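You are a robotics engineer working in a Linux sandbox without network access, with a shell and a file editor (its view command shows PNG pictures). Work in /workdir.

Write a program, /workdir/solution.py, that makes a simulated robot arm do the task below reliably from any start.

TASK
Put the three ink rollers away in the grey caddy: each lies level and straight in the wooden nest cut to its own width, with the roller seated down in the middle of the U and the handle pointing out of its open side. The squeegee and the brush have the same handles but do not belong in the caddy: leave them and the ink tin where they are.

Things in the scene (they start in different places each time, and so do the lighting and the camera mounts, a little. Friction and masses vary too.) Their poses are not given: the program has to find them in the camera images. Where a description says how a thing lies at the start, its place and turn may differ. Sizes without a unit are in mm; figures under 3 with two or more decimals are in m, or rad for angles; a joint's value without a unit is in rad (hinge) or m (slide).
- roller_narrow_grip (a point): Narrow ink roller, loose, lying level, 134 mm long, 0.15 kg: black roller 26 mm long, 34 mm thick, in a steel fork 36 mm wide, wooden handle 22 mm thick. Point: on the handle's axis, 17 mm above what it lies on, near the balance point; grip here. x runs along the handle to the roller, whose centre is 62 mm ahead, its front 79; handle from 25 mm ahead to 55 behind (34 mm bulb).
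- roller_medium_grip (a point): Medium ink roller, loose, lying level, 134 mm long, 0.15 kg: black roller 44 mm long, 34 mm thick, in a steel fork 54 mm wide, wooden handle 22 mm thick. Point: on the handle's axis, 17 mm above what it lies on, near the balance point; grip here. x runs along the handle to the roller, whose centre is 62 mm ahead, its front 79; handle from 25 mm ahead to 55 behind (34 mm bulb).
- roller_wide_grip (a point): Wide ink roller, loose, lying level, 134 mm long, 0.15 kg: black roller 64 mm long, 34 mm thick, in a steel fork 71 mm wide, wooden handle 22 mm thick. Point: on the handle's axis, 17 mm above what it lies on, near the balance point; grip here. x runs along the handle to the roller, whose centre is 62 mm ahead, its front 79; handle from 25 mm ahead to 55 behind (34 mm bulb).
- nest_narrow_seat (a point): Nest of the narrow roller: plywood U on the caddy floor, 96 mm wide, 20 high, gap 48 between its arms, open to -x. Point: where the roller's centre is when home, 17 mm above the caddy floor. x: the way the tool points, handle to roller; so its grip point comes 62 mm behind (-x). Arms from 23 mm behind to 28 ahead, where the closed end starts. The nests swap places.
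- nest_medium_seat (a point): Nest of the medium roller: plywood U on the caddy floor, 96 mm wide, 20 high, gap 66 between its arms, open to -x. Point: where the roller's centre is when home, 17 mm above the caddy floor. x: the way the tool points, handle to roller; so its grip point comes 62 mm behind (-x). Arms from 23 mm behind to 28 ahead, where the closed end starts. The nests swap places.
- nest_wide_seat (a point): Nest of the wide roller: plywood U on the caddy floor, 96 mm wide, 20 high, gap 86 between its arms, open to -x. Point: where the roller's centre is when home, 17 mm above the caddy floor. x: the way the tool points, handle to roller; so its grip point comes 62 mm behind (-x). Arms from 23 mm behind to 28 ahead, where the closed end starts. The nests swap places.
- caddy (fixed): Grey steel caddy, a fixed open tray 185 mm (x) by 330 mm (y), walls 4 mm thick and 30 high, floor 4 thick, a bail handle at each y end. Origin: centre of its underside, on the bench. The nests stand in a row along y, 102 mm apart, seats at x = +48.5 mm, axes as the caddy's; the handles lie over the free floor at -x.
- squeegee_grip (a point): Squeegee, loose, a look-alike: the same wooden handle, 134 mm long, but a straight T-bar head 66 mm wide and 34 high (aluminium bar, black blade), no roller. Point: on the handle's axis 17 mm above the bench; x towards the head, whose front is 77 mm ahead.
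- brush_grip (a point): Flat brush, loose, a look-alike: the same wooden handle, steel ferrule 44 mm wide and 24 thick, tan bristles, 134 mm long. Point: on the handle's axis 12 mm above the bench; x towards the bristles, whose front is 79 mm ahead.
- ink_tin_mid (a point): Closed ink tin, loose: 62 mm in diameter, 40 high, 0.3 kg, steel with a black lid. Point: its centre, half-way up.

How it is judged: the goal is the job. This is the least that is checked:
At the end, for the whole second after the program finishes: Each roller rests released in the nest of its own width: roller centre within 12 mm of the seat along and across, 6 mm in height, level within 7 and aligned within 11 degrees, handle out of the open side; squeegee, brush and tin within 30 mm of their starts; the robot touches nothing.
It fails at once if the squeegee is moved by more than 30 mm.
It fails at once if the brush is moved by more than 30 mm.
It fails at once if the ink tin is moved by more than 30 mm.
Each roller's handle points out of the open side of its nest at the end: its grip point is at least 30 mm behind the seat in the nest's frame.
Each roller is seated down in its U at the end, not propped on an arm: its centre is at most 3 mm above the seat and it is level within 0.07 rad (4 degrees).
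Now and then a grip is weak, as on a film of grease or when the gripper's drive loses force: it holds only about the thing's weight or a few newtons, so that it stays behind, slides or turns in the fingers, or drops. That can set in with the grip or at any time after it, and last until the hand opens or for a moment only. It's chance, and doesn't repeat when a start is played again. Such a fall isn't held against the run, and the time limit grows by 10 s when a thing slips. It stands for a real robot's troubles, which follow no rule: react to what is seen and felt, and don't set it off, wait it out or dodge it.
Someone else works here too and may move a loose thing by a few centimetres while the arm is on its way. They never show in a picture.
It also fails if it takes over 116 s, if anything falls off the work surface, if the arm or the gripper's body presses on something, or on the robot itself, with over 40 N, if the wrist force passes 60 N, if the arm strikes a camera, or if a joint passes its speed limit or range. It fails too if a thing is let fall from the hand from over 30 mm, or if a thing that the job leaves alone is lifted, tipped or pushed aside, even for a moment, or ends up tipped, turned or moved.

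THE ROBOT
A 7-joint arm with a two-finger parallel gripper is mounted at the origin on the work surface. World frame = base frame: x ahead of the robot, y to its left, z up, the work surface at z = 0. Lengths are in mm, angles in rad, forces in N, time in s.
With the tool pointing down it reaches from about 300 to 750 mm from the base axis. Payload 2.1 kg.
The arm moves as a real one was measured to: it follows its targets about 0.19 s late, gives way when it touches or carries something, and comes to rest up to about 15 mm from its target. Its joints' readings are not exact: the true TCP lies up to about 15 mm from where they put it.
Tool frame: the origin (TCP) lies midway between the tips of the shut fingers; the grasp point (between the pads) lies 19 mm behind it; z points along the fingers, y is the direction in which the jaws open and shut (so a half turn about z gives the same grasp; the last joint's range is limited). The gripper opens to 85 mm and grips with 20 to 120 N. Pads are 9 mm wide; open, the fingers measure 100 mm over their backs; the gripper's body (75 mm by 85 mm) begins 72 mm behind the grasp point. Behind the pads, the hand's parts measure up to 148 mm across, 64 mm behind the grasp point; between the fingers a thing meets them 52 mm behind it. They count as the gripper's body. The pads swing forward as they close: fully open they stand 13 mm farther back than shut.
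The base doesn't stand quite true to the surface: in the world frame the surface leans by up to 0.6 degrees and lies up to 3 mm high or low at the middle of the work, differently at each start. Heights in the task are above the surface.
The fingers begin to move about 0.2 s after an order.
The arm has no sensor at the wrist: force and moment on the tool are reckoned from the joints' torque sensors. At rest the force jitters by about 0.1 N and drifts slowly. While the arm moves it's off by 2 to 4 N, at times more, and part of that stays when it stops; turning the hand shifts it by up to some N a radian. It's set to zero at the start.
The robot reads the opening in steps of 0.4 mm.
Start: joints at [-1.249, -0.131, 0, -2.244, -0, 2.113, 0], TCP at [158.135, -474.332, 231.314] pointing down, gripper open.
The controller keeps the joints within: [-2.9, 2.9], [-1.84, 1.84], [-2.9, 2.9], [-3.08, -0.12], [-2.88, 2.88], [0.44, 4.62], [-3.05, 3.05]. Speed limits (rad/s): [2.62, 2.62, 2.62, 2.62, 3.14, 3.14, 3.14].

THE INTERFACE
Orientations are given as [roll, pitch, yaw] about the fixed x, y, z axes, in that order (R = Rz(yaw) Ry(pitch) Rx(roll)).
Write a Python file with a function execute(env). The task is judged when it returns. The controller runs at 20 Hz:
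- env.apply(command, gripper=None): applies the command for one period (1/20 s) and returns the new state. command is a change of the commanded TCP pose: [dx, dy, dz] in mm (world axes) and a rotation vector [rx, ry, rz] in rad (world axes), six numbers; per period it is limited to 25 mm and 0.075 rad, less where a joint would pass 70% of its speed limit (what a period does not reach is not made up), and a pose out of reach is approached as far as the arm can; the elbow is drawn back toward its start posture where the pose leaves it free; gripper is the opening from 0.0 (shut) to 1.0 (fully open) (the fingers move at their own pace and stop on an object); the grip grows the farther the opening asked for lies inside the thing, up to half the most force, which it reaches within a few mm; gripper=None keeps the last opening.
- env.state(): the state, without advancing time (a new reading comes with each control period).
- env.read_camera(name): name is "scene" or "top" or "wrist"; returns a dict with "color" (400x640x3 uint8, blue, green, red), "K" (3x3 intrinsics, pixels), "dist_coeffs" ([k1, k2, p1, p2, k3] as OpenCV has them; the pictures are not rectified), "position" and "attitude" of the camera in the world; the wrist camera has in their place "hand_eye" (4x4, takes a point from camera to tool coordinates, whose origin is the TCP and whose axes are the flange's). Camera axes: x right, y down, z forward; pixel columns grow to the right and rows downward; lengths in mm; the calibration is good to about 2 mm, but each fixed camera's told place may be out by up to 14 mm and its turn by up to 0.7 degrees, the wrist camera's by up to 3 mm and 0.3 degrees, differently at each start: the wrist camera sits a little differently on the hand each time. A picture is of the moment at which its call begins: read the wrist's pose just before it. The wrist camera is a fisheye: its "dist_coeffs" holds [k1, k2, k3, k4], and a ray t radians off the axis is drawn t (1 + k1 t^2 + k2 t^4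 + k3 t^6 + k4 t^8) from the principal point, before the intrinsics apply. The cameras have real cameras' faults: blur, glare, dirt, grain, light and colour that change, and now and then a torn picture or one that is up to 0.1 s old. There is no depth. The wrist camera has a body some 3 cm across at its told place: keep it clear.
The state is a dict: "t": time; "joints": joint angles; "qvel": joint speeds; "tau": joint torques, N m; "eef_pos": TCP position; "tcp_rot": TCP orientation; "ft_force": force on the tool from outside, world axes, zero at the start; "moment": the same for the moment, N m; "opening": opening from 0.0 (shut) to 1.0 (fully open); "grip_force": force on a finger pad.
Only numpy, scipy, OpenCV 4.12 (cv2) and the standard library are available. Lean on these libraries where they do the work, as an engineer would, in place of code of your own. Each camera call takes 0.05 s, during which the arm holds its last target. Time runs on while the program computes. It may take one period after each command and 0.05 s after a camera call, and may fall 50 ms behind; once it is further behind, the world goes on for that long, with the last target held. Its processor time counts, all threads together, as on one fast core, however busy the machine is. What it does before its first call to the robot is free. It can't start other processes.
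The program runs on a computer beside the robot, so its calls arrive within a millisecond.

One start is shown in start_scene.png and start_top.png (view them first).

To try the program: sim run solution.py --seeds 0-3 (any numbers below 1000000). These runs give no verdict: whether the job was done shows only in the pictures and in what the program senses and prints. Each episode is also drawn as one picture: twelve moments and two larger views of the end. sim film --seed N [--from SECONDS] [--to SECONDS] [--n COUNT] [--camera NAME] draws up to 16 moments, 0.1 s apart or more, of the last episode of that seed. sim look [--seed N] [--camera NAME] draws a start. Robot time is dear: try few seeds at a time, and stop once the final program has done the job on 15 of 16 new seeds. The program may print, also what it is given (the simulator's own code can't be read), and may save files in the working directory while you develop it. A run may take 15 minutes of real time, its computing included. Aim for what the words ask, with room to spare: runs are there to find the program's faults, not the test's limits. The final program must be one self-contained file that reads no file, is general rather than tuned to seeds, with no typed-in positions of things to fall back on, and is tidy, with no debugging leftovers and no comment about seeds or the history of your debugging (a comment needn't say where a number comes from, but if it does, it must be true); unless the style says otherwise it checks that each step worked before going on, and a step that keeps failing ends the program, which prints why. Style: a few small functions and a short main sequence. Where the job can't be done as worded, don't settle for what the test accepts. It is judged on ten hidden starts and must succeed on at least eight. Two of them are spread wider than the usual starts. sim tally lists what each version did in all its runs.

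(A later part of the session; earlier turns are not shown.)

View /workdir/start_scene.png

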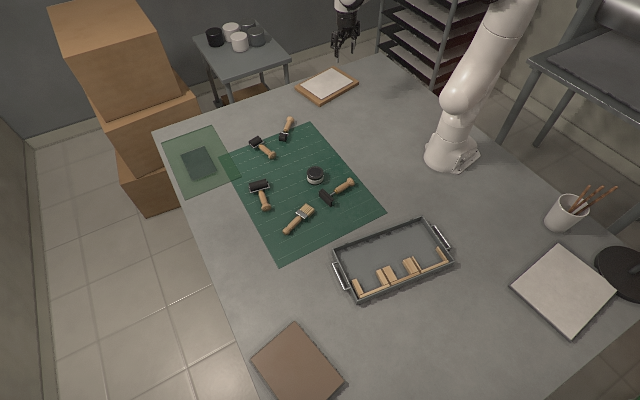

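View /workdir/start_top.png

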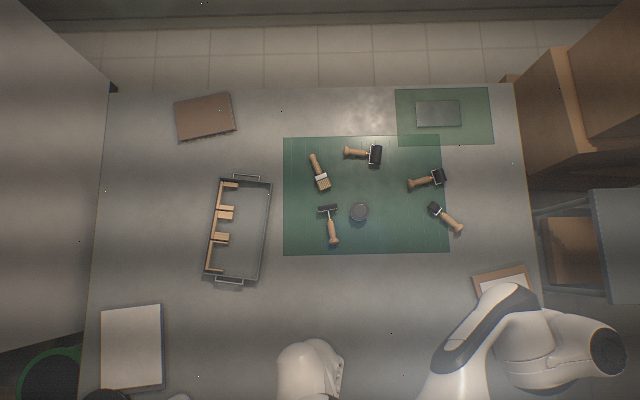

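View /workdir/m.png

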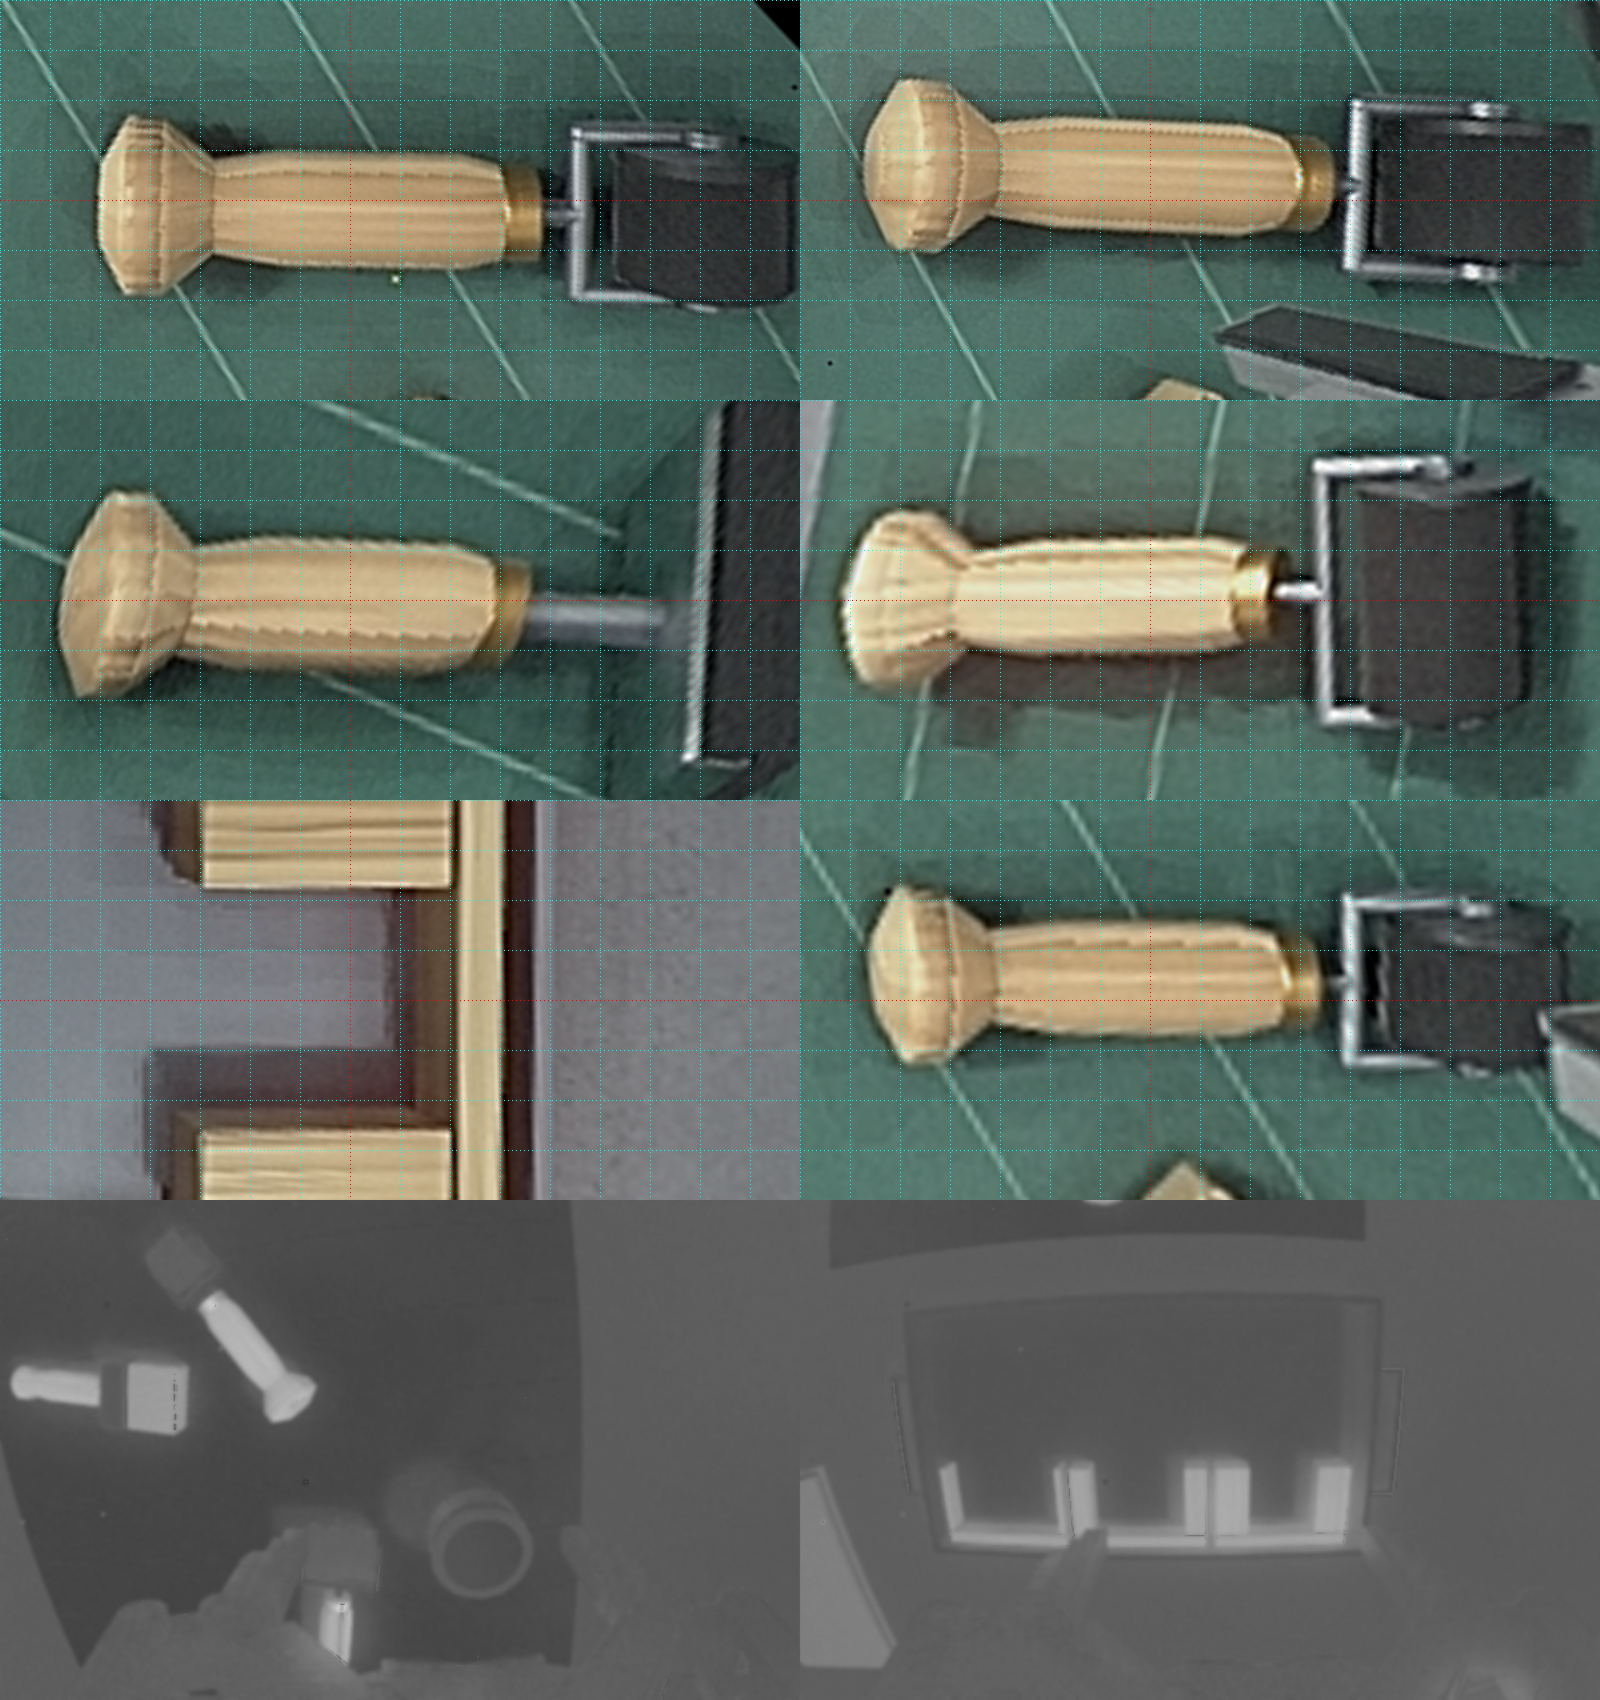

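```bash
cd /workdir; cat > vis.py <<'E'
"""Put the three ink rollers into the caddy's nests.  Lengths in mm, angles in rad.

A pose is [x, y, z, yaw, pitch].  Things are located by rendering their 3-D outlines
into a picture rectified onto their own plane and fitting the pose to that picture.
"""
from collections import namedtuple
from itertools import permutations, product

import cv2
import numpy as np
from scipy.ndimage import maximum_filter
from scipy.optimize import approx_fprime, least_squares
from scipy.spatial.transform import Rotation

cv2.setNumThreads(1)

# name: (roller length, fork width, nest gap)
ROLLERS = {"narrow": (26, 36, 48), "medium": (44, 54, 66), "wide": (64, 71, 86)}
AXIS_HEIGHT = 17        # handle axis above what the roller lies on
HEAD_AHEAD = 62         # roller centre ahead of the grip point
SEAT_HEIGHT = 21        # seats above the bench
NEST_PITCH = 102
STROKE = 85
HANDLE_PROFILE = [(-55, 7), (-48.5, 17), (-43, 17), (-33, 9.3), (-20, 11), (15, 11), (24, 9), (31, 9)]


# ---------------------------------------------------------------- shapes

def box(xs, ys, zs):
    return np.array(list(product(xs, ys, zs)), float)


def turned(profile):
    """Points on a solid of revolution about x, from (x, radius) pairs."""
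    turn = np.linspace(0, 2 * np.pi, 20, endpoint=False)
    return np.array([(x, r * np.cos(a), r * np.sin(a)) for x, r in profile for a in turn])


def tool_shape(name):
    """Convex parts in drawing order, each with its material: 0 wood, 1 black, 2 steel."""
    handle = [(0, turned(HANDLE_PROFILE[a:b])) for a, b in ((0, 4), (3, 7), (6, 8))]
    if name == "brush":
        return [(0, turned([(-55, 6), (-46, 12), (-35, 9), (20, 11)])),
                (0, box((38, 79), (-22, 22), (-9, 9))), (2, box((20, 38), (-22, 22), (-12, 12)))]
    if name == "squeegee":
        return [(2, turned([(31, 4), (63, 4)])), (1, box((63, 77), (-33, 33), (-17, 17))),
                (2, box((62, 65), (-33, 33), (17,)))] + handle
    length, fork, _ = ROLLERS[name]
    drum = turned([(-length / 2, 17), (length / 2, 17)])[:, [1, 0, 2]] + [HEAD_AHEAD, 0, 0]
    rods = [box((37, 64), (side * fork / 2, side * (fork / 2 - 3)), (-1, 1)) for side in (-1, 1)]
    rods += [box((37, 40), (-fork / 2, fork / 2), (-1, 1)), box((31, 37), (-2, 2), (-1, 1))]
    return [(2, rod) for rod in rods] + [(1, drum)] + handle


def nests_shape(order):
    """The row of nests about its middle seat; materials: 0 top faces, 1 sides."""
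    blocks = []
    for y, name in zip((-NEST_PITCH, 0, NEST_PITCH), order):
        half = ROLLERS[name][2] / 2
        blocks += [((-23, 28), (y - 48, y - half)), ((-23, 28), (y + half, y + 48)), ((28, 38), (y - 48, y + 48))]
    return [(1, box(*b, (-17, 3))) for b in blocks] + [(0, box(*b, (3,))) for b in blocks]


TOOLS = {name: tool_shape(name) for name in (*ROLLERS, "squeegee", "brush")}
TOOL_WINDOW = (-70, 98, -56, 56)
NESTS_WINDOW = (-48, 56, -168, 168)


def frame(pose):
    matrix = np.eye(4)
    matrix[:3, :3] = Rotation.from_euler("ZY", pose[3:]).as_matrix()
    matrix[:3, 3] = pose[:3]
    return matrix


def pose_of(matrix):
    return np.r_[matrix[:3, 3], np.arctan2(matrix[1, 0], matrix[0, 0]), -np.arcsin(matrix[2, 0])]


def transform(matrix, points):
    return points @ matrix[:3, :3].T + matrix[:3, 3]


def hand_frame(state):
    matrix = np.eye(4)
    matrix[:3, :3] = Rotation.from_euler("xyz", state["tcp_rot"]).as_matrix()
    matrix[:3, 3] = state["eef_pos"]
    return matrix


def wrap(angle):
    return (angle + np.pi) % (2 * np.pi) - np.pi


# ---------------------------------------------------------------- vision

class Picture:
    """A camera picture as two features, woodiness and brightness, with the hand masked out."""

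    def __init__(self, shot, state):
        self.K, self.dist = shot["K"], shot["dist_coeffs"]
        self.hand = hand_frame(state)
        self.hand_eye = shot.get("hand_eye")
        blue, green, red = cv2.split(shot["color"].astype(np.float32))
        self.features = cv2.merge([red - blue, 25 * np.log(green + 10)])
        self.clear = np.ones(blue.shape, np.float32)
        if self.hand_eye is None:
            self.camera = hand_frame({"tcp_rot": shot["attitude"], "eef_pos": shot["position"]})
        else:
            self.camera = self.hand @ self.hand_eye
            gap = state["opening"] * STROKE / 2 - 5
            for side in (-1, 1):
                self.hide(box((-10, 150), (side * gap, side * (gap + 18)), (0,)))
                self.hide(box((5, 150), (side * (gap + 18), side * 180), (0,)))
            self.hide(box((55, 150), (-60, 60), (0,)))

    def hide(self, points):
        """Mask what lies behind a convex body given in tool coordinates."""
        rays = transform(np.linalg.inv(self.hand_eye), points)
        pixels = cv2.fisheye.distortPoints((rays[:, :2] / rays[:, 2:])[:, None], self.K, self.dist)
        cv2.fillConvexPoly(self.clear, cv2.convexHull(pixels.astype(np.int32)), 0)

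    def rectify(self, plane, window, step):
        """Features and mask on a grid over the window (x0, x1, y0, y1) of the plane's frame."""
        x0, x1, y0, y1 = window
        grid = np.array([[step, 0, x0 + step / 2], [0, step, y0 + step / 2], [0, 0, 0], [0, 0, 1]])
        to_camera = (np.linalg.inv(self.camera) @ plane @ grid)[:3]
        lens = cv2 if self.hand_eye is None else cv2.fisheye
        maps = lens.initUndistortRectifyMap(self.K, self.dist, np.linalg.inv(to_camera), np.eye(3),
                                            (round((x1 - x0) / step), round((y1 - y0) / step)), cv2.CV_32FC1)
        return (cv2.remap(self.features, *maps, cv2.INTER_LINEAR, borderMode=cv2.BORDER_REPLICATE),
                cv2.remap(self.clear, *maps, cv2.INTER_NEAREST))


def render(shape, placement, eye, window, step, fine=3):
    """Coverage by each material of a grid in the plane z = 0, as seen from the eye."""
    x0, x1, y0, y1 = window
    size = np.array([round((x1 - x0) / step), round((y1 - y0) / step)])
    canvas = np.zeros((*size[::-1] * fine, 3), np.uint8)
    for material, points in shape:
        rays = transform(placement, points) - eye
        spots = (eye[:2] - rays[:, :2] * eye[2] / rays[:, 2:] - (x0, y0)) * fine / step - 0.5
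        hull = cv2.convexHull(np.rint(spots * 16).astype(np.int32))
        cv2.fillConvexPoly(canvas, hull, [255 * (material == m) for m in range(3)], shift=4)
    return cv2.resize(canvas, size, interpolation=cv2.INTER_AREA).astype(np.float32) / 255


def blur(image, sigma):
    return cv2.GaussianBlur(image, (0, 0), sigma)


def comparer(picture, pose, window, step):
    """A function giving the edges near the pose that a shape in some pose leaves unexplained."""
    plane = frame(np.r_[pose[:4], 0])
    to_plane = np.linalg.inv(plane)
    eye = (to_plane @ picture.camera)[:3, 3]
    features, clear = picture.rectify(plane, window, step)
    used = clear > 0
    near, far = blur(clear, 1) + 1e-6, blur(clear, 3) + 1e-6

    def edges(image):
        image = image * clear[..., None]
        return (blur(image, 1) / near[..., None] - blur(image, 3) / far[..., None])[used]

    seen = edges(features)
    seen /= np.linalg.norm(seen) + 1e-6

    def unexplained(shape, pose):
        drawn = edges(render(shape, to_plane @ frame(pose), eye, window, step))
        colours = np.linalg.solve(drawn.T @ drawn + 1e-3 * np.eye(3), drawn.T @ seen)
        return (seen - drawn @ colours).ravel().astype(float)

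    return unexplained


def fit(picture, shape, pose, spread, window, steps):
    """Refine a pose that is known to within the spread; returns it and the share of edges explained."""
    guess, spread = np.array(pose, float), np.array(spread, float)
    pose = guess
    for step in steps:
        unexplained = comparer(picture, pose, window, step)
        unit = step * np.array([1, 1, 4, 0.015, 0.05])

        def residual(change):
            trial = pose + change * unit
            return np.r_[30 * unexplained(shape, trial), (trial - guess) / spread]

        best = least_squares(residual, np.zeros(5), lambda c: approx_fprime(c, residual, 0.5), max_nfev=7, ftol=2e-3)
        pose = pose + best.x * unit
    return pose, 1 - np.sum(unexplained(shape, pose) ** 2)


def search(picture, shape, reach, region, height, step, count):
    """The level poses in the region where the woodiness best resembles the shape's."""
    features, clear = picture.rectify(frame([0, 0, height, 0, 0]), region, step)
    wood = features[..., 0] * clear
    wood = np.pad(wood - blur(wood, 25 / step) * clear / (blur(clear, 25 / step) + 1e-6), reach // step)
    half = (reach // step + 0.5) * step
    yaws = np.linspace(-np.pi, np.pi, 48, endpoint=False)
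    scores = []
    for yaw in yaws:
        drawn = render(shape, frame([0, 0, 0, yaw, 0]), np.array([0, 0, 1e5]), (-half, half, -half, half), step)[..., 0]
        scores.append(cv2.matchTemplate(wood, drawn - blur(drawn, 10 / step), cv2.TM_CCORR))
    best, turn = np.max(scores, axis=0), np.argmax(scores, axis=0)
    peaks = np.argwhere((best == maximum_filter(best, 40 // step)) & (best > 0.3 * best.max()))
    peaks = sorted(peaks, key=lambda p: -best[tuple(p)])[:count]
    return [np.array([region[0] + (c + 0.5) * step, region[2] + (r + 0.5) * step, height, yaws[turn[r, c]], 0])
            for r, c in peaks]
E
cat > t1.py <<'E'
from vis import *
import pickle,glob,time
np.set_printoptions(precision=2,suppress=True,linewidth=150)
rec,log=pickle.load(open(glob.glob('d/probe*')[0],'rb'))
W=[Picture(c,s) for n,s,c in rec if n=='wrist'][1:]
top=Picture(rec[0][2],rec[0][1])
cv2.imwrite('m.png',np.hstack([np.exp(W[i].features[...,1]/25)*(0.5+W[i].clear) for i in (1,5,6)]))
for k,p in [('top',top)]+[(i,W[i]) for i in (0,1,2,3,9)]:
    t=time.process_time();C=search(p,TOOLS['medium'],66,(220,790,-540,540),17,3,12 if k=='top' else 6);print(k,time.process_time()-t)
    for c in C:
        t=time.process_time()
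        q,sc=fit(p,TOOLS['medium'],c,[20,20,1 if k=='top' else 15,.5,.01],TOOL_WINDOW,(2,) if k=='top' else (2,1))
        u=comparer(p,q,TOOL_WINDOW,2 if k=='top' else 1)
        print(c,q,round(sc,2),np.array([1-np.sum(u(s,q)**2) for s in TOOLS.values()]),round(time.process_time()-t,2))
t=time.process_time();c=search(top,nests_shape(['medium']*3),165,(220,792,-540,540),24,4,3);print(c,time.process_time()-t)
c=c[0];c[2]=21
for k,p in [('top',top)]+[(i,W[i]) for i in (1,4,5,6,7,8)]:
  for o in permutations(ROLLERS):
    t=time.process_time()
    q,sc=fit(p,nests_shape(o),c,[20,20,1 if k=='top' else 15,.5,.01],NESTS_WINDOW,(4,2,) if k=='top' else (4,2,1))
    print(k,o,q,round(sc,2),round(time.process_time()-t,2))
E
OMP_NUM_THREADS=1 OPENBLAS_NUM_THREADS=1 python3 t1.py
```

View /workdir/m.png

```text
top 0.14406944700000002
[ 527.5  -157.5    17.     -1.05    0.  ] [ 526.78 -155.14   16.08   -1.01    0.01] 0.71 [0.72 0.71 0.71 0.71 0.2 ] 0.08
[ 581.5  -358.5    17.      1.18    0.  ] [ 582.02 -357.89   19.03    1.17    0.  ] 0.69 [0.67 0.68 0.71 0.67 0.2 ] 0.08
[ 407.5  -313.5    17.     -0.39    0.  ] [ 407.48 -313.57   17.61   -0.39    0.  ] 0.68 [0.68 0.68 0.68 0.69 0.23] 0.05
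[500.5  46.5  17.   -1.7   0. ] [499.46  45.24  15.9   -1.75   0.01] 0.8 [0.77 0.8  0.77 0.77 0.27] 0.08
[ 674.5  -148.5    17.     -0.26    0.  ] [ 674.56 -148.41   17.26   -0.26    0.01] 0.38 [0.38 0.38 0.37 0.37 0.21] 0.04
[ 650.5  -142.5    17.      2.88    0.  ] [ 648.01 -141.72   17.45    2.92    0.01] 0.51 [0.31 0.49 0.28 0.27 0.61] 0.08
[ 383.5  -304.5    17.      2.75    0.  ] [ 384.92 -304.57   18.74    2.78    0.01] 0.38 [0.38 0.38 0.38 0.38 0.24] 0.06
[503.5   70.5   17.     1.44   0.  ] [503.46  70.5   16.79   1.44  -0.  ] 0.34 [0.34 0.34 0.34 0.34 0.23] 0.02
[344.5  286.5   17.    -1.57   0.  ] [345.34 285.71  16.77  -1.59   0.  ] 0.14 [0.13 0.14 0.14 0.13 0.06] 0.02
[386.5  331.5   17.     0.13   0.  ] [386.14 329.8   16.81   0.1    0.01] 0.11 [0.11 0.1  0.1  0.1  0.05] 0.04
[344.5  310.5   17.     1.57   0.  ] [345.12 307.04  17.     1.64   0.01] 0.15 [0.15 0.15 0.16 0.13 0.06] 0.05
[ 572.5  -145.5    17.      0.52    0.  ] [ 572.58 -145.39   17.43    0.52    0.  ] 0.07 [0.07 0.07 0.06 0.06 0.01] 0.02
0 0.081563512
[ 539.5  -196.5    17.     -1.05    0.  ] [ 540.92 -196.93   16.91   -1.01    0.01] 0.51 [0.51 0.51 0.51 0.51 0.09] 0.12
[ 692.5  -190.5    17.     -0.13    0.  ] [ 692.06 -190.96   30.26   -0.12   -0.  ] 0.1 [0.1  0.1  0.1  0.1  0.05] 0.14
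[ 665.5  -184.5    17.      2.88    0.  ] [ 663.35 -185.1    21.66    2.9     0.03] 0.1 [0.11 0.1  0.08 0.08 0.16] 0.1
[ 422.5  -361.5    17.     -0.39    0.  ] [ 420.11 -359.33   20.48   -0.37   -0.  ] 0.37 [0.37 0.37 0.36 0.39 0.05] 0.1
[512.5    4.5   17.    -1.83   0.  ] [513.96   6.53   7.65  -1.76   0.02] 0.41 [0.3  0.41 0.31 0.24 0.04] 0.25
[518.5   28.5   17.     1.31   0.  ] [515.63  31.61  22.5    1.34  -0.  ] 0.09 [0.09 0.09 0.09 0.09 0.15] 0.12
1 0.11019642699999999
[ 428.5  -361.5    17.     -0.39    0.  ] [ 427.75 -359.05   19.59   -0.38    0.  ] 0.44 [0.44 0.44 0.44 0.46 0.06] 0.16
[ 548.5  -196.5    17.     -1.05    0.  ] [ 551.   -195.96   13.25   -1.      0.01] 0.51 [0.52 0.51 0.51 0.51 0.12] 0.12
[521.5   7.5  17.   -1.7   0. ] [524.27  12.04   2.08  -1.76   0.01] 0.32 [0.29 0.32 0.29 0.29 0.04] 0.14
[524.5   31.5   17.     1.44   0.  ] [523.64  32.15  16.58   1.44   0.01] 0.05 [0.05 0.05 0.05 0.05 0.05] 0.1
[ 683.5  -184.5    17.      2.88    0.  ] [ 681.84 -186.28   27.86    2.88    0.01] 0.22 [0.23 0.22 0.21 0.23 0.04] 0.1
[ 704.5  -190.5    17.     -0.26    0.  ] [ 697.95 -188.83   38.93   -0.09    0.01] 0.23 [0.21 0.21 0.21 0.21 0.09] 0.1
2 0.08870923399999997
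[ 428.5  -355.5    17.     -0.39    0.  ] [ 429.42 -354.48   18.54   -0.37   -0.01] 0.5 [0.5  0.5  0.5  0.53 0.06] 0.17
[ 617.5  -412.5    17.      1.18    0.  ] [ 615.   -407.29   20.31    1.16   -0.02] 0.16 [0.16 0.16 0.16 0.16 0.02] 0.2
[ 548.5  -187.5    17.     -1.05    0.  ] [ 550.48 -187.93   17.47   -0.99    0.  ] 0.63 [0.63 0.63 0.63 0.63 0.06] 0.12
[ 605.5 -463.5   17.    -1.7    0. ] [ 606.17 -461.81   19.52   -1.69   -0.  ] 0.0 [0.   0.   0.   0.   0.01] 0.09
[ 488.5  -148.5    17.      3.01    0.  ] [ 491.16 -147.16    6.91    3.     -0.  ] 0.09 [0.09 0.09 0.09 0.09 0.  ] 0.14
[ 548.5  -118.5    17.      1.05    0.  ] [ 547.24 -117.25   21.87    1.04   -0.  ] 0.06 [0.06 0.06 0.06 0.06 0.  ] 0.11
3 0.11054398899999995
[ 548.5  -184.5    17.     -1.05    0.  ] [ 549.19 -182.97   16.53   -0.99    0.02] 0.57 [0.57 0.56 0.56 0.55 0.08] 0.17
[ 680.5  -172.5    17.      2.88    0.  ] [ 679.13 -174.45   30.35    2.91    0.01] 0.14 [0.16 0.14 0.14 0.15 0.02] 0.15
[ 704.5  -178.5    17.     -0.26    0.  ] [ 708.67 -177.71   16.42   -0.15    0.01] 0.14 [0.14 0.14 0.14 0.14 0.1 ] 0.13
[ 593.5  -169.5    17.      0.65    0.  ] [ 591.7  -169.74   24.64    0.63    0.  ] 0.01 [0.01 0.01 0.01 0.01 0.  ] 0.13
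[ 485.5  -148.5    17.     -3.14    0.  ] [ 486.86 -146.63    7.77   -3.15    0.  ] 0.06 [0.05 0.05 0.05 0.05 0.  ] 0.11
9 0.10490381500000012
[ 542.5  -190.5    17.     -1.05    0.  ] [ 543.67 -189.11   16.68   -1.01   -0.  ] 0.64 [0.64 0.64 0.65 0.64 0.13] 0.12
[ 638.5  -160.5    17.     -0.26    0.  ] [ 629.02 -156.07   44.73   -0.33   -0.  ] 0.02 [0.03 0.02 0.02 0.02 0.04] 0.14
[ 617.5  -151.5    17.      2.88    0.  ] [ 616.05 -150.26   27.34    2.92   -0.  ] 0.04 [0.04 0.04 0.04 0.03 0.  ] 0.12
[ 479.5  -154.5    17.     -3.14    0.  ] [ 479.55 -153.87   18.71   -3.14   -0.  ] 0.04 [0.04 0.04 0.04 0.04 0.  ] 0.14
[ 542.5  -118.5    17.      1.05    0.  ] [ 542.88 -118.08   16.08    1.04    0.  ] 0.03 [0.03 0.03 0.03 0.03 0.  ] 0.1
[ 584.5  -172.5    17.      0.65    0.  ] [ 584.16 -170.41   24.09    0.68    0.01] 0.02 [0.02 0.02 0.02 0.02 0.01] 0.14
[array([482.  , 302.  ,  24.  ,   1.57,   0.  ]), array([586.  , 302.  ,  24.  ,   1.57,   0.  ]), array([378.  , 302.  ,  24.  ,   1.57,   0.  ])] 0.11934974099999973
top ('narrow', 'medium', 'wide') [484.51 301.54  21.01   1.58   0.01] 0.46 0.16
top ('narrow', 'wide', 'medium') [483.83 301.36  21.52   1.58   0.01] 0.36 0.13
top ('medium', 'narrow', 'wide') [485.28 301.32  21.66   1.58   0.01] 0.38 0.14
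top ('medium', 'wide', 'narrow') [484.01 301.48  21.05   1.58   0.01] 0.5 0.12
top ('wide', 'narrow', 'medium') [484.1  301.52  20.69   1.58   0.01] 0.46 0.1
top ('wide', 'medium', 'narrow') [483.93 301.55  20.85   1.58   0.01] 0.7 0.09
1 ('narrow', 'medium', 'wide') [475.12 299.72  37.75   1.58  -0.  ] 0.02 0.19
1 ('narrow', 'wide', 'medium') [482.78 304.05  32.98   1.59  -0.  ] 0.01 0.21
1 ('medium', 'narrow', 'wide') [479.03 304.64  32.06   1.59   0.  ] 0.02 0.22
1 ('medium', 'wide', 'narrow') [482.81 306.83  30.54   1.59  -0.  ] 0.01 0.16
1 ('wide', 'narrow', 'medium') [481.54 303.87  34.68   1.61  -0.  ] 0.01 0.16
1 ('wide', 'medium', 'narrow') [481.07 301.2   35.7    1.58  -0.  ] 0.02 0.3
4 ('narrow', 'medium', 'wide') [484.09 300.    32.27   1.61   0.  ] 0.02 0.17
4 ('narrow', 'wide', 'medium') [480.29 302.41  27.52   1.6    0.  ] 0.04 0.19
4 ('medium', 'narrow', 'wide') [481.37 301.95  28.8    1.59  -0.  ] 0.03 0.26
4 ('medium', 'wide', 'narrow') [480.45 300.7   31.68   1.6    0.  ] 0.03 0.16
4 ('wide', 'narrow', 'medium') [481.27 301.76  29.01   1.6    0.  ] 0.03 0.29
4 ('wide', 'medium', 'narrow') [483.72 300.    32.9    1.6    0.01] 0.01 0.19
5 ('narrow', 'medium', 'wide') [485.1  297.58  41.83   1.62   0.01] 0.13 0.27
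5 ('narrow', 'wide', 'medium') [486.72 298.08  40.58   1.66   0.01] 0.11 0.29
5 ('medium', 'narrow', 'wide') [490.29 301.23  37.21   1.57   0.02] 0.15 0.3
5 ('medium', 'wide', 'narrow') [488.36 298.32  41.96   1.62   0.03] 0.13 0.26
5 ('wide', 'narrow', 'medium') [490.29 301.23  37.21   1.57   0.02] 0.15 0.29
5 ('wide', 'medium', 'narrow') [485.1  297.58  41.83   1.62   0.01] 0.13 0.3
6 ('narrow', 'medium', 'wide') [482.01 297.86  42.68   1.56   0.02] 0.21 0.29
6 ('narrow', 'wide', 'medium') [482.01 297.86  42.68   1.56   0.02] 0.21 0.28
6 ('medium', 'narrow', 'wide') [480.67 298.44  42.1    1.55   0.03] 0.21 0.25
6 ('medium', 'wide', 'narrow') [482.01 297.86  42.68   1.56   0.02] 0.21 0.2
6 ('wide', 'narrow', 'medium') [480.67 298.44  42.1    1.55   0.03] 0.21 0.15
6 ('wide', 'medium', 'narrow') [482.01 297.86  42.68   1.56   0.02] 0.21 0.22
7 ('narrow', 'medium', 'wide') [482.   302.    21.     1.57   0.  ] 0.0 0.04
7 ('narrow', 'wide', 'medium') [482.   302.    21.     1.57   0.  ] 0.0 0.04
7 ('medium', 'narrow', 'wide') [482.   302.    21.     1.57   0.  ] 0.0 0.04
7 ('medium', 'wide', 'narrow') [482.   302.    21.     1.57   0.  ] 0.0 0.06
7 ('wide', 'narrow', 'medium') [482.   302.    21.     1.57   0.  ] 0.0 0.05
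7 ('wide', 'medium', 'narrow') [482.   302.    21.     1.57   0.  ] 0.0 0.04
8 ('narrow', 'medium', 'wide') [486.69 298.55  27.98   1.61   0.  ] 0.05 0.18
8 ('narrow', 'wide', 'medium') [486.68 298.87  26.4    1.61  -0.  ] 0.04 0.23
8 ('medium', 'narrow', 'wide') [488.18 300.27  23.92   1.61   0.  ] 0.03 0.19
8 ('medium', 'wide', 'narrow') [485.26 298.04  28.54   1.61   0.  ] 0.03 0.15
8 ('wide', 'narrow', 'medium') [489.27 298.9   26.82   1.6   -0.  ] 0.02 0.29
8 ('wide', 'medium', 'narrow') [486.52 296.4   31.65   1.6   -0.  ] 0.04 0.21
[ WARN:0@0.650] global loadsave.cpp:1063 imwrite_ Unsupported depth image for selected encoder is fallbacked to CV_8U.
```

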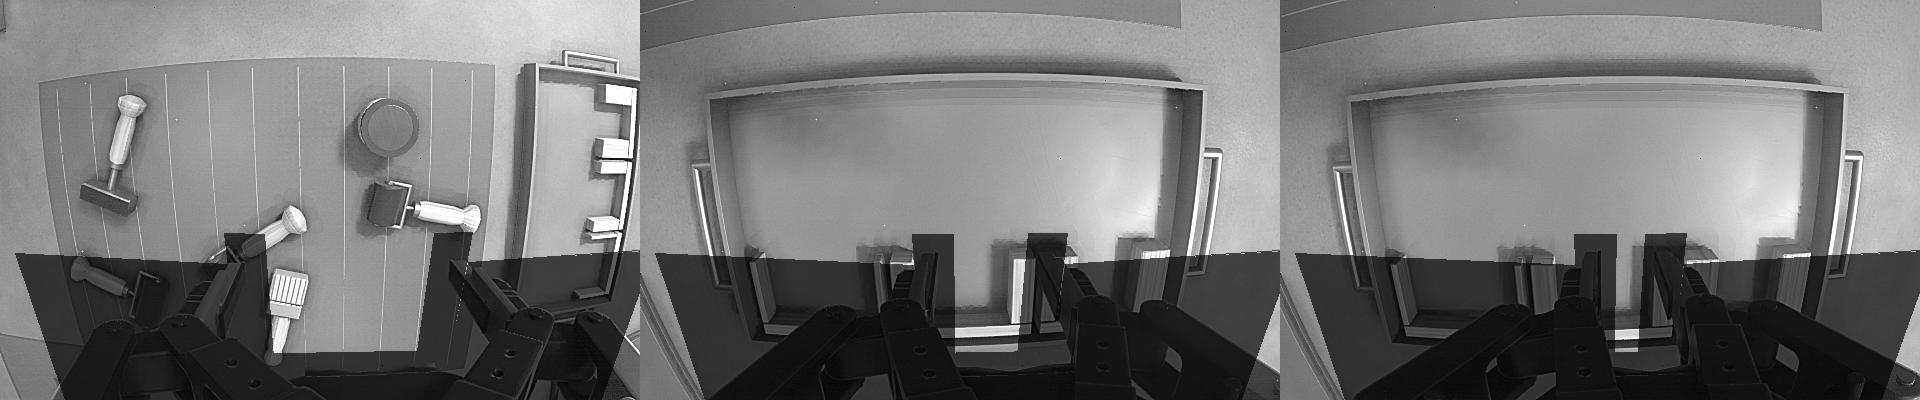

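```bash
cd /workdir; cat > t2.py <<'E'
from vis import *
import pickle,glob,time
np.set_printoptions(precision=2,suppress=True,linewidth=150)
rec,log=pickle.load(open(glob.glob('d/probe*')[0],'rb'))
R=[(c,s) for n,s,c in rec if n=='wrist'][1:]
def overlay(p,img,shape,q,win=TOOL_WINDOW,st=0.25):
    f=p.features;p.features=img; pl=frame(np.r_[q[:4],0]);im,cl=p.rectify(pl,win,st);p.features=f
    im=np.clip(im*(0.9+0.5*cl[...,None]),0,255).astype('u1')
    r=render(shape,np.linalg.inv(pl)@frame(q),(np.linalg.inv(pl)@p.camera)[:3,3],win,st,1)
    for m,col in enumerate([(0,0,255),(255,255,0),(255,0,255)]):
        cs,_=cv2.findContours((r[...,m]>.5).astype('u1'),cv2.RETR_LIST,cv2.CHAIN_APPROX_NONE);cv2.drawContours(im,cs,-1,col,1)
    return im
if __name__=='__main__':
  O=[]
  for i,n,c in [(3,'narrow',[549,-183,17,-1,0]),(9,'narrow',[543,-189,17,-1,0]),(0,'medium',[514,6,17,-1.76,0]),(1,'medium',[524,10,17,-1.76,0]),(2,'squeegee',[429,-354,17,-.37,0]),(0,'squeegee',[420,-359,17,-.37,0]),(3,'brush',[665,-170,12,2.9,0]),(9,'brush',[660,-178,12,2.9,0])]:
    p=Picture(*R[i]);
    if n=='brush':p.clear[:]=1
    q,sc=fit(p,TOOLS[n],c,[20,20,15,.5,.01],TOOL_WINDOW,(4,2,1));print(q,sc)
    O.append(overlay(p,R[i][0]['color'],TOOLS[n],q))
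  cv2.imwrite('m.png',np.vstack([np.hstack(O[i:i+2]) for i in range(0,8,2)]))
E
OMP_NUM_THREADS=1 OPENBLAS_NUM_THREADS=1 python3 t2.py
```

View /workdir/m.png

```text
[ 548.9  -183.12   17.71   -0.99    0.01] 0.5752889223634572
[ 543.48 -188.21   19.25   -1.     -0.  ] 0.6333240341138718
[514.19   6.83   7.01  -1.76   0.03] 0.40628685915315443
[523.78  11.36   4.06  -1.76   0.02] 0.32459094819612355
[ 429.28 -353.     20.57   -0.38    0.  ] 0.5101746921409955
[ 419.38 -358.62   21.44   -0.38    0.01] 0.40700299363386816
[ 671.31 -170.55   19.36    2.93    0.03] 0.20261461466759623
[ 665.12 -172.84   20.26    2.92    0.03] 0.21209382815342148
```

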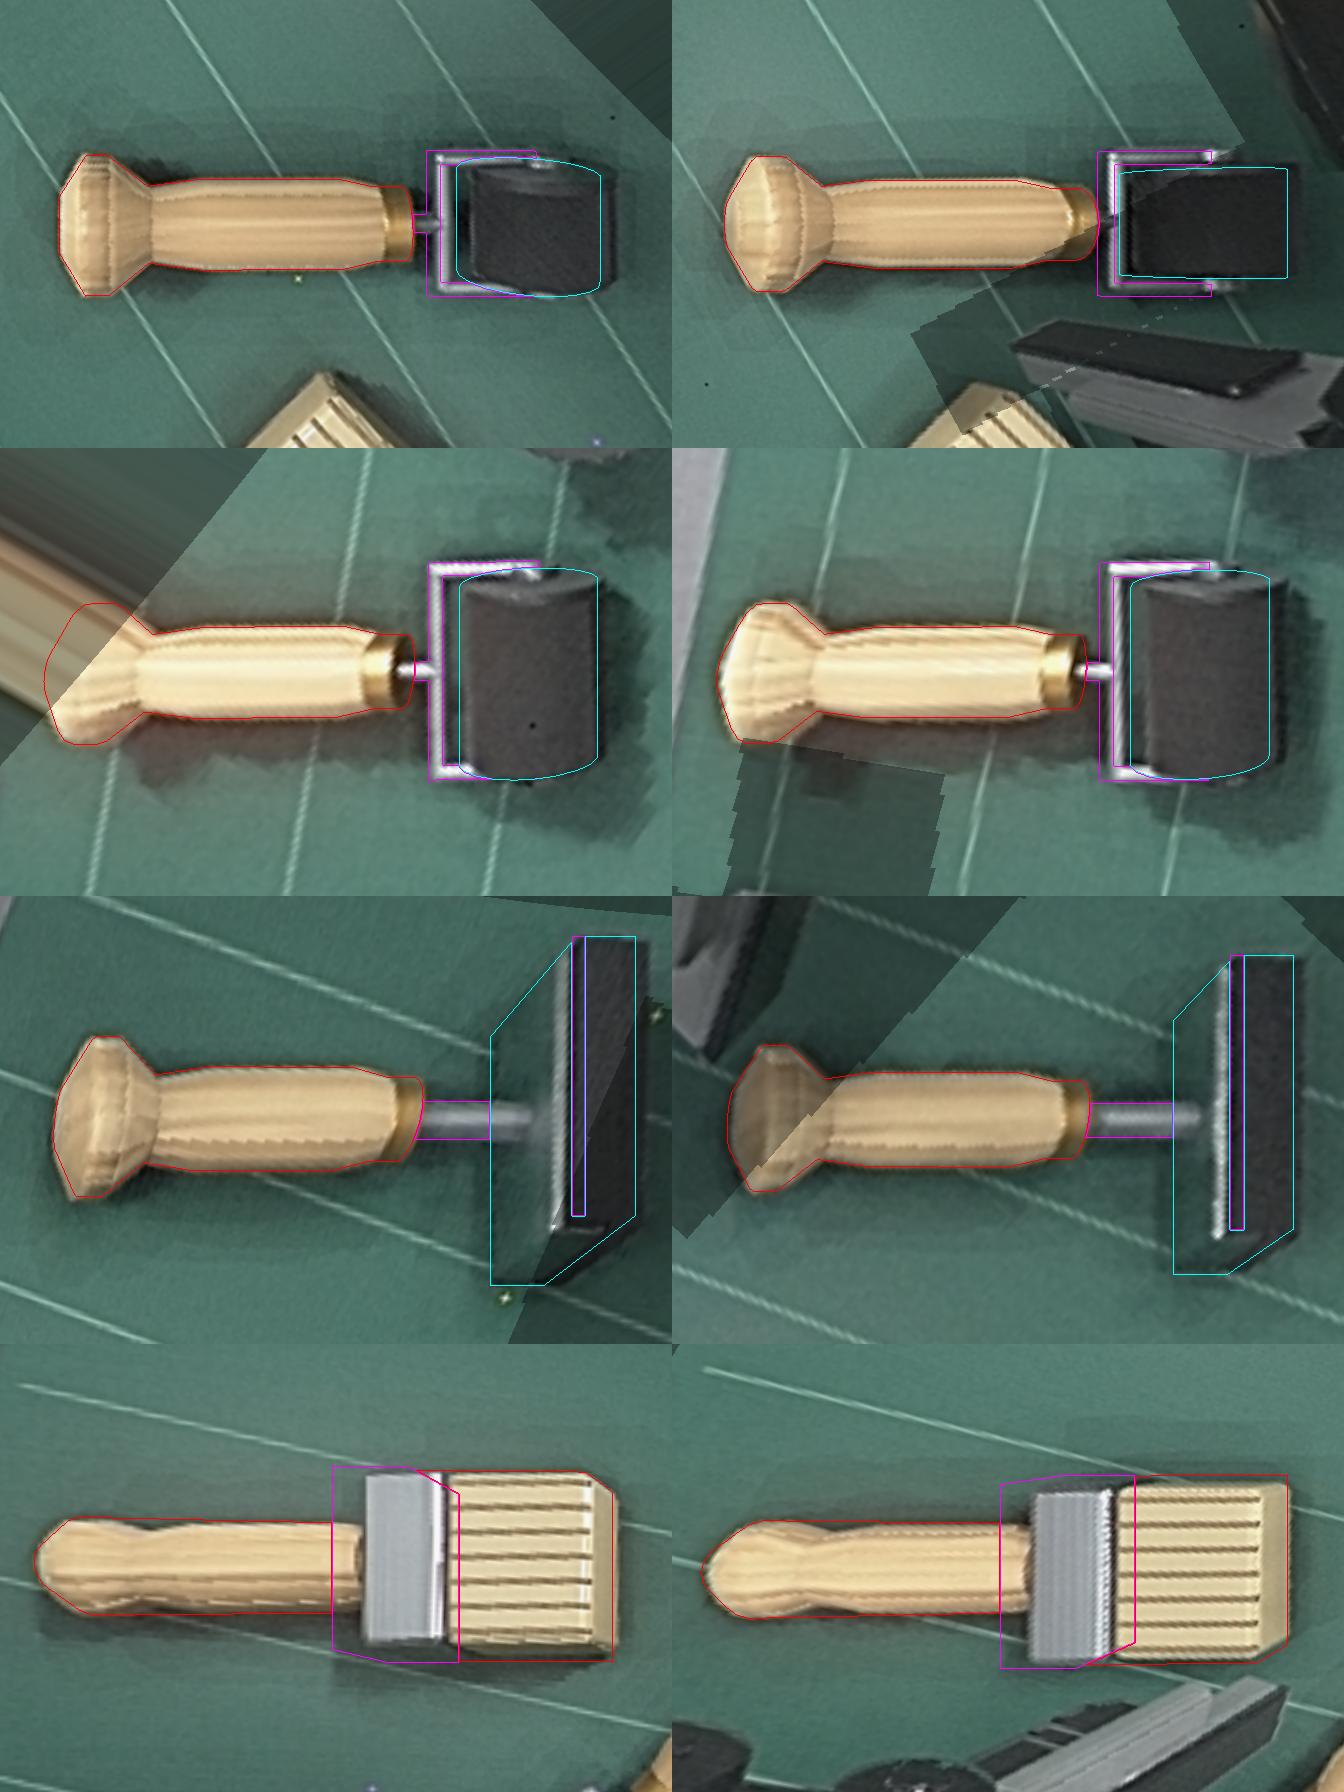

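```bash
cd /workdir; python3 - <<'E'
s=open('vis.py').read()
s=s.replace('''def hand_frame(state):
    matrix = np.eye(4)
    matrix[:3, :3] = Rotation.from_euler("xyz", state["tcp_rot"]).as_matrix()
    matrix[:3, 3] = state["eef_pos"]
    return matrix
''','''def euler_frame(position, attitude):
    matrix = np.eye(4)
    matrix[:3, :3] = Rotation.from_euler("xyz", attitude).as_matrix()
    matrix[:3, 3] = position
    return matrix


def hand_frame(state):
    return euler_frame(state["eef_pos"], state["tcp_rot"]) @ UPRIGHT
''')
s=s.replace('STROKE = 85\n','STROKE = 85\nUPRIGHT = np.diag([-1.0, 1, -1, 1])     # tool frame to hand frame: z up, x towards the wrist camera\n')
s=s.replace('''hand_frame({"tcp_rot": shot["attitude"], "eef_pos": shot["position"]})''','euler_frame(shot["position"], shot["attitude"])')
a=s.index('            self.camera = self.hand @ self.hand_eye');b=s.index('        pixels = cv2.fisheye.dist')
s=s[:a]+'''            self.camera = self.hand @ UPRIGHT @ self.hand_eye
            gap = state["opening"] * STROKE / 2 - 3
            for side in (-1, 1):
                self.hide(np.vstack([box((-55, 8), (side * gap, side * (gap + 14)), (0, 14)),
                                     box((-55, -8), (side * (gap + 30),), (0,))]))
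                self.hide(box((-150, -12), (side * (gap + 12), side * 300), (0,)))
            self.hide(box((-150, -55), (-100, 100), (0,)))

    def hide(self, points):
        """Mask what lies behind a convex body given in the hand's frame."""
        rays = transform(np.linalg.inv(UPRIGHT @ self.hand_eye), points)
'''+s[b:]
open('vis.py','w').write(s)
E
cat > arm.py <<'E'


# ---------------------------------------------------------------- motion

class Arm:
    """Leads the hand along smooth paths and trims out the arm's lasting following error."""

    LAG = 4     # control periods

    def __init__(self, env):
        self.env, self.state = env, env.state()
        self.sent = hand_frame(self.state)
        self.goal = self.within_reach(pose_of(self.sent))
        self.recent = [self.sent] * self.LAG
        self.trim = np.zeros(6)

    @staticmethod
    def within_reach(pose):
        """The pose with its yaw unwrapped into the last joint's range."""
        middle = np.arctan2(pose[1], pose[0]) - np.pi
        return np.r_[pose[:3], middle + np.clip(wrap(pose[3] - middle), -2.98, 2.98), pose[4]]

    def step(self, goal, opening=None, gain=0.12):
        """One control period; returns the following error."""
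        self.goal, wanted = goal, frame(goal)
        error = difference(self.recent[-self.LAG], hand_frame(self.state))
        self.trim = np.clip(self.trim + gain * error, -TRIM_LIMIT, TRIM_LIMIT)
        self.recent = self.recent[1:] + [wanted]
        target = np.eye(4)
        target[:3, :3] = Rotation.from_rotvec(self.trim[3:]).as_matrix() @ wanted[:3, :3]
        target[:3, 3] = wanted[:3, 3] + self.trim[:3]
        self.state = self.env.apply(difference(target, self.sent), opening)
        self.sent = target
        return error

    def move(self, pose, opening=None, speed=350, settle=True):
        start, end = self.goal, self.within_reach(pose)
        way = np.linalg.norm((end - start)[:3])
        seconds = max(1.5 * way / speed, 1.5 * abs(end[3] - start[3]) / 1.35, np.sqrt(way / 150), 0.2)
        for u in np.linspace(0, 1, int(seconds * 20) + 2)[1:]:
            self.step(start + (end - start) * u * u * (3 - 2 * u), opening, gain=0.05)
        for count in range(24 if settle else 0):
            error = self.step(end)
            if count >= 5 and np.all(np.abs(error) < SETTLED):
                break

    def wait(self, seconds, opening=None):
        for _ in range(round(seconds * 20)):
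            self.step(self.goal, opening, gain=0)

    def look(self, name="wrist"):
        """The median of three pictures, which sheds grain and a torn picture."""
        state = self.env.state()
        shots = [self.env.read_camera(name) for _ in range(3)]
        a, b, c = (shot["color"] for shot in shots)
        return Picture({**shots[0], "color": np.maximum(np.minimum(a, b), np.minimum(np.maximum(a, b), c))}, state)

    def lower(self, height, speed=30, force=7):
        """Go straight down to the height or until something is felt; tells whether it was."""
        before = self.state["ft_force"][2]
        for count in range(int((self.goal[2] - height) / speed * 20) + 1 + self.LAG):
            self.step(np.r_[self.goal[:2], max(self.goal[2] - speed / 20, height), self.goal[3:]],
                      gain=np.array([0.15, 0.15, 0, 0.1, 0.1, 0.1]))
            if self.state["ft_force"][2] - before > force:
                self.goal[2] = self.state["eef_pos"][2]
                return True
        return False


TRIM_LIMIT = np.array([15, 15, 15, 0.05, 0.05, 0.05])
SETTLED = np.array([1, 1, 1, 0.008, 0.008, 0.008])


def difference(a, b):
    """The shift and rotation vector that take frame b to frame a."""
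    return np.r_[a[:3, 3] - b[:3, 3], Rotation.from_matrix(a[:3, :3] @ b[:3, :3].T).as_rotvec()]


def shifted(pose, ahead=0, up=0):
    return pose + [ahead * np.cos(pose[3]), ahead * np.sin(pose[3]), up, 0, 0]

E
cat > recorder.py <<'E'


import pickle as _pk, time as _tm
np.set_printoptions(precision=2,suppress=True,linewidth=170)
_execute=execute
_REC=[];_LOG=[]
_init=Picture.__init__
def _i(self,shot,state):
    _REC.append((shot,state)); _init(self,shot,state)
Picture.__init__=_i
class _Env:
    def __init__(s,e): s.e=e
    def state(s): return s.e.state()
    def read_camera(s,n): return s.e.read_camera(n)
    def apply(s,c,gripper=None):
        r=s.e.apply(c,gripper); _LOG.append((np.array(c),gripper,r)); return r
def execute(env):
    try: _execute(_Env(env))
    finally:
        name='d/r%d_%d.pkl'%(_tm.time()%1e5,_REC[0][0]['position'][0]*100); print(name)
        _pk.dump((_REC,_LOG),open(name,'wb'))
E
cat > cal.py <<'E'

def execute(env):
    arm=Arm(env); top=arm.look('top')
    row=search(top,nests_shape(['medium']*3),165,(220,792,-540,540),24,4,1)[0]
    C=search(top,TOOLS['medium'],66,(220,790,-540,540),17,3,8)
    F=sorted([fit(top,TOOLS['medium'],c,[20,20,1,.5,.01],TOOL_WINDOW,(2,)) for c in C],key=lambda f:-f[1])[:4]
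    print(row,F)
    for dx,z in ((-62,200),(-62,130)):
        arm.move(np.r_[shifted(row,dx)[:2],z,row[3],0]); p=arm.look()
    def near(p,q,shape,reach,r,h):
        return search(p,shape,reach,(q[0]-r,q[0]+r,q[1]-r,q[1]+r),h,3,1)[0]
    row=near(p,row,nests_shape(['medium']*3),165,180,24);row[2]=21
    fs=[(fit(p,nests_shape(o),row,[20,20,15,.5,.01],NESTS_WINDOW,(4,2,1)),o) for o in permutations(ROLLERS)]
    for f in fs: print(f)
    (row,_),order=max(fs,key=lambda f:f[0][1])
    for k,(q,_) in enumerate(F[::-1]):
        arm.move(np.r_[shifted(q,-40)[:2],150,q[3],0],0.55); p=arm.look()
        q=near(p,q,TOOLS['medium'],66,90,17)
        q,sc=fit(p,TOOLS['medium'],q,[20,20,15,.5,.01],TOOL_WINDOW,(3,1.5));print(arm.state['t'],q,sc)
        arm.move(np.r_[shifted(q,-10)[:2],q[2]+60,q[3],0]); p=arm.look()
        q,sc=fit(p,TOOLS['medium'],q,[20,20,15,.5,.01],TOOL_WINDOW,(2,1));print(arm.state['t'],q,sc)
        arm.move(np.r_[shifted(q,3)[:2],q[2]+25,q[3],0]); p=arm.look()
        print(arm.lower(q[2]-40,20),'touch',arm.state['eef_pos'],arm.state['ft_force'],arm.state['t']);arm.wait(.4);print(arm.state['eef_pos'],arm.state['ft_force'])
        arm.move(shifted(arm.goal,0,11)); arm.look()
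        if k<3: arm.move(shifted(arm.goal,0,90),settle=False)
    arm.wait(1.2,0.1);print(arm.state);arm.look()
    arm.move(shifted(arm.goal,0,80));arm.look()
    i=order.index('medium'); seat=pose_of(frame(row)@frame([-62,(i-1)*102,0,0,0]));seat[4]=0
    arm.move(shifted(seat,0,70));arm.look()
    arm.move(shifted(seat,0,30));arm.look()
    print(arm.lower(seat[2]-30,25),seat,arm.state['eef_pos'],arm.state['ft_force'],arm.state['t']);arm.wait(.3);arm.look()
    arm.wait(.8,0.55);arm.look()
    arm.move(shifted(seat,0,70));arm.look()
E
cat vis.py arm.py cal.py recorder.py > dev.py; sim run dev.py --seeds 1
```

```text
seed 1: ran (75.71 s, 1.46 s of it while the program computed)
  peaks (forces smoothed over 0.04 s; joint_speed as a share of its limit): {'wrist_N': 9.13, 'joint_speed': 0.49}
  printed:
    [482.   302.    24.     1.57   0.  ] [(array([499.42,  45.3 ,  16.12,  -1.75,   0.01]), np.float64(0.8040456138144644)), (array([ 526.81, -155.13,   16.01,   -1.01,    0.01]), np.float64(0.7149191831871684)), (array([ 582.01, -357.9 ,   18.88,    1.17,    0.  ]), np.float64(0.6914103373144114)), (array([ 407.47, -313.57,   17.56,   -0.39,    0.  ]), np.float64(0.6776515961609184))]
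    ((array([505.67, 276.09,  25.43,   1.59,   0.  ]), np.float64(0.31220252344037347)), ('narrow', 'medium', 'wide'))
    ((array([505.89, 275.88,  25.04,   1.59,   0.  ]), np.float64(0.27538011041407373)), ('narrow', 'wide', 'medium'))
    ((array([506.07, 276.27,  25.22,   1.59,   0.01]), np.float64(0.24694730370521545)), ('medium', 'narrow', 'wide'))
    ((array([505.76, 275.88,  25.43,   1.59,   0.01]), np.float64(0.3543378775349706)), ('medium', 'wide', 'narrow'))
    ((array([505.73, 276.04,  25.38,   1.59,   0.  ]), np.float64(0.3232617316471854)), ('wide', 'narrow', 'medium'))
    ((array([505.66, 276.13,  25.58,   1.59,   0.  ]), np.float64(0.440671579395313)), ('wide', 'medium', 'narrow'))
    11.45 [ 418.57 -344.12   17.65   -0.37   -0.  ] 0.7556369263759521
    13.6 [ 415.51 -341.77   15.2    -0.36   -0.01] 0.667595585960085
    True touch [ 418.99 -343.62    3.33] [-9.61  7.7  14.25] 17.85
    [ 419.05 -343.68    3.48] [-9.39  7.65  6.67]
    23.6 [ 591.93 -398.92   20.5     1.17    0.  ] 0.6955776954540555
    25.1 [ 590.65 -395.62   18.71    1.16    0.01] 0.561071357291367
    True touch [ 592.55 -393.3     2.78] [-4.2   0.64  6.26] 30.05
    [ 594.48 -394.48    4.78] [-2.05  1.13 -0.38]
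    38.7 [ 544.92 -183.86   13.72   -1.01    0.  ] 0.6973746495676874
    40.9 [ 541.61 -179.68   15.85   -1.     -0.01] 0.5248806333932897
    True touch [ 543.34 -182.14    1.89] [-8.62  8.14 12.59] 44.8
    [ 543.68 -182.22    2.06] [-7.53  6.73  3.15]
    50.25 [524.11  19.84  17.25  -1.76  -0.  ] 0.6580951137324998
    52.4 [520.74  22.74  16.3   -1.76  -0.01] 0.42304204093891573
    True touch [520.27  19.67   1.88] [-5.19  7.95  9.01] 56.9083
    [522.7   19.67   3.17] [-3.05  8.74 -0.03]
    {'t': 60.1583, 'joints': array([ 0.03,  0.31,  0.01, -2.33, -0.01,  2.64, -1.34]), 'qvel': array([-0., -0.,  0.,  0., -0.,  0., -0.]), 'tau': array([ -5.  , -36.76,  -5.07,  17.12,   1.73,   1.84,   0.24]), 'eef_pos': array([518.69,  19.53,  13.41]), 'tcp_rot': array([-3.14,  0.  ,  1.38]), 'ft_force': array([-1.33,  8.2 , -0.89]), 'moment': array([0.11, 0.1 , 0.43]), 'grip_force': 58.97567209554836, 'opening': 0.20866510538641683}
    True [506.81 214.14  25.78   1.59   0.  ] [507.73 214.65  17.79] [-3.71 -1.43  9.53] 70.9083
    d/r15259_27004.pkl
seed 1 drawn, picture: /workdir/pics/film_2_1.png
1 run
```

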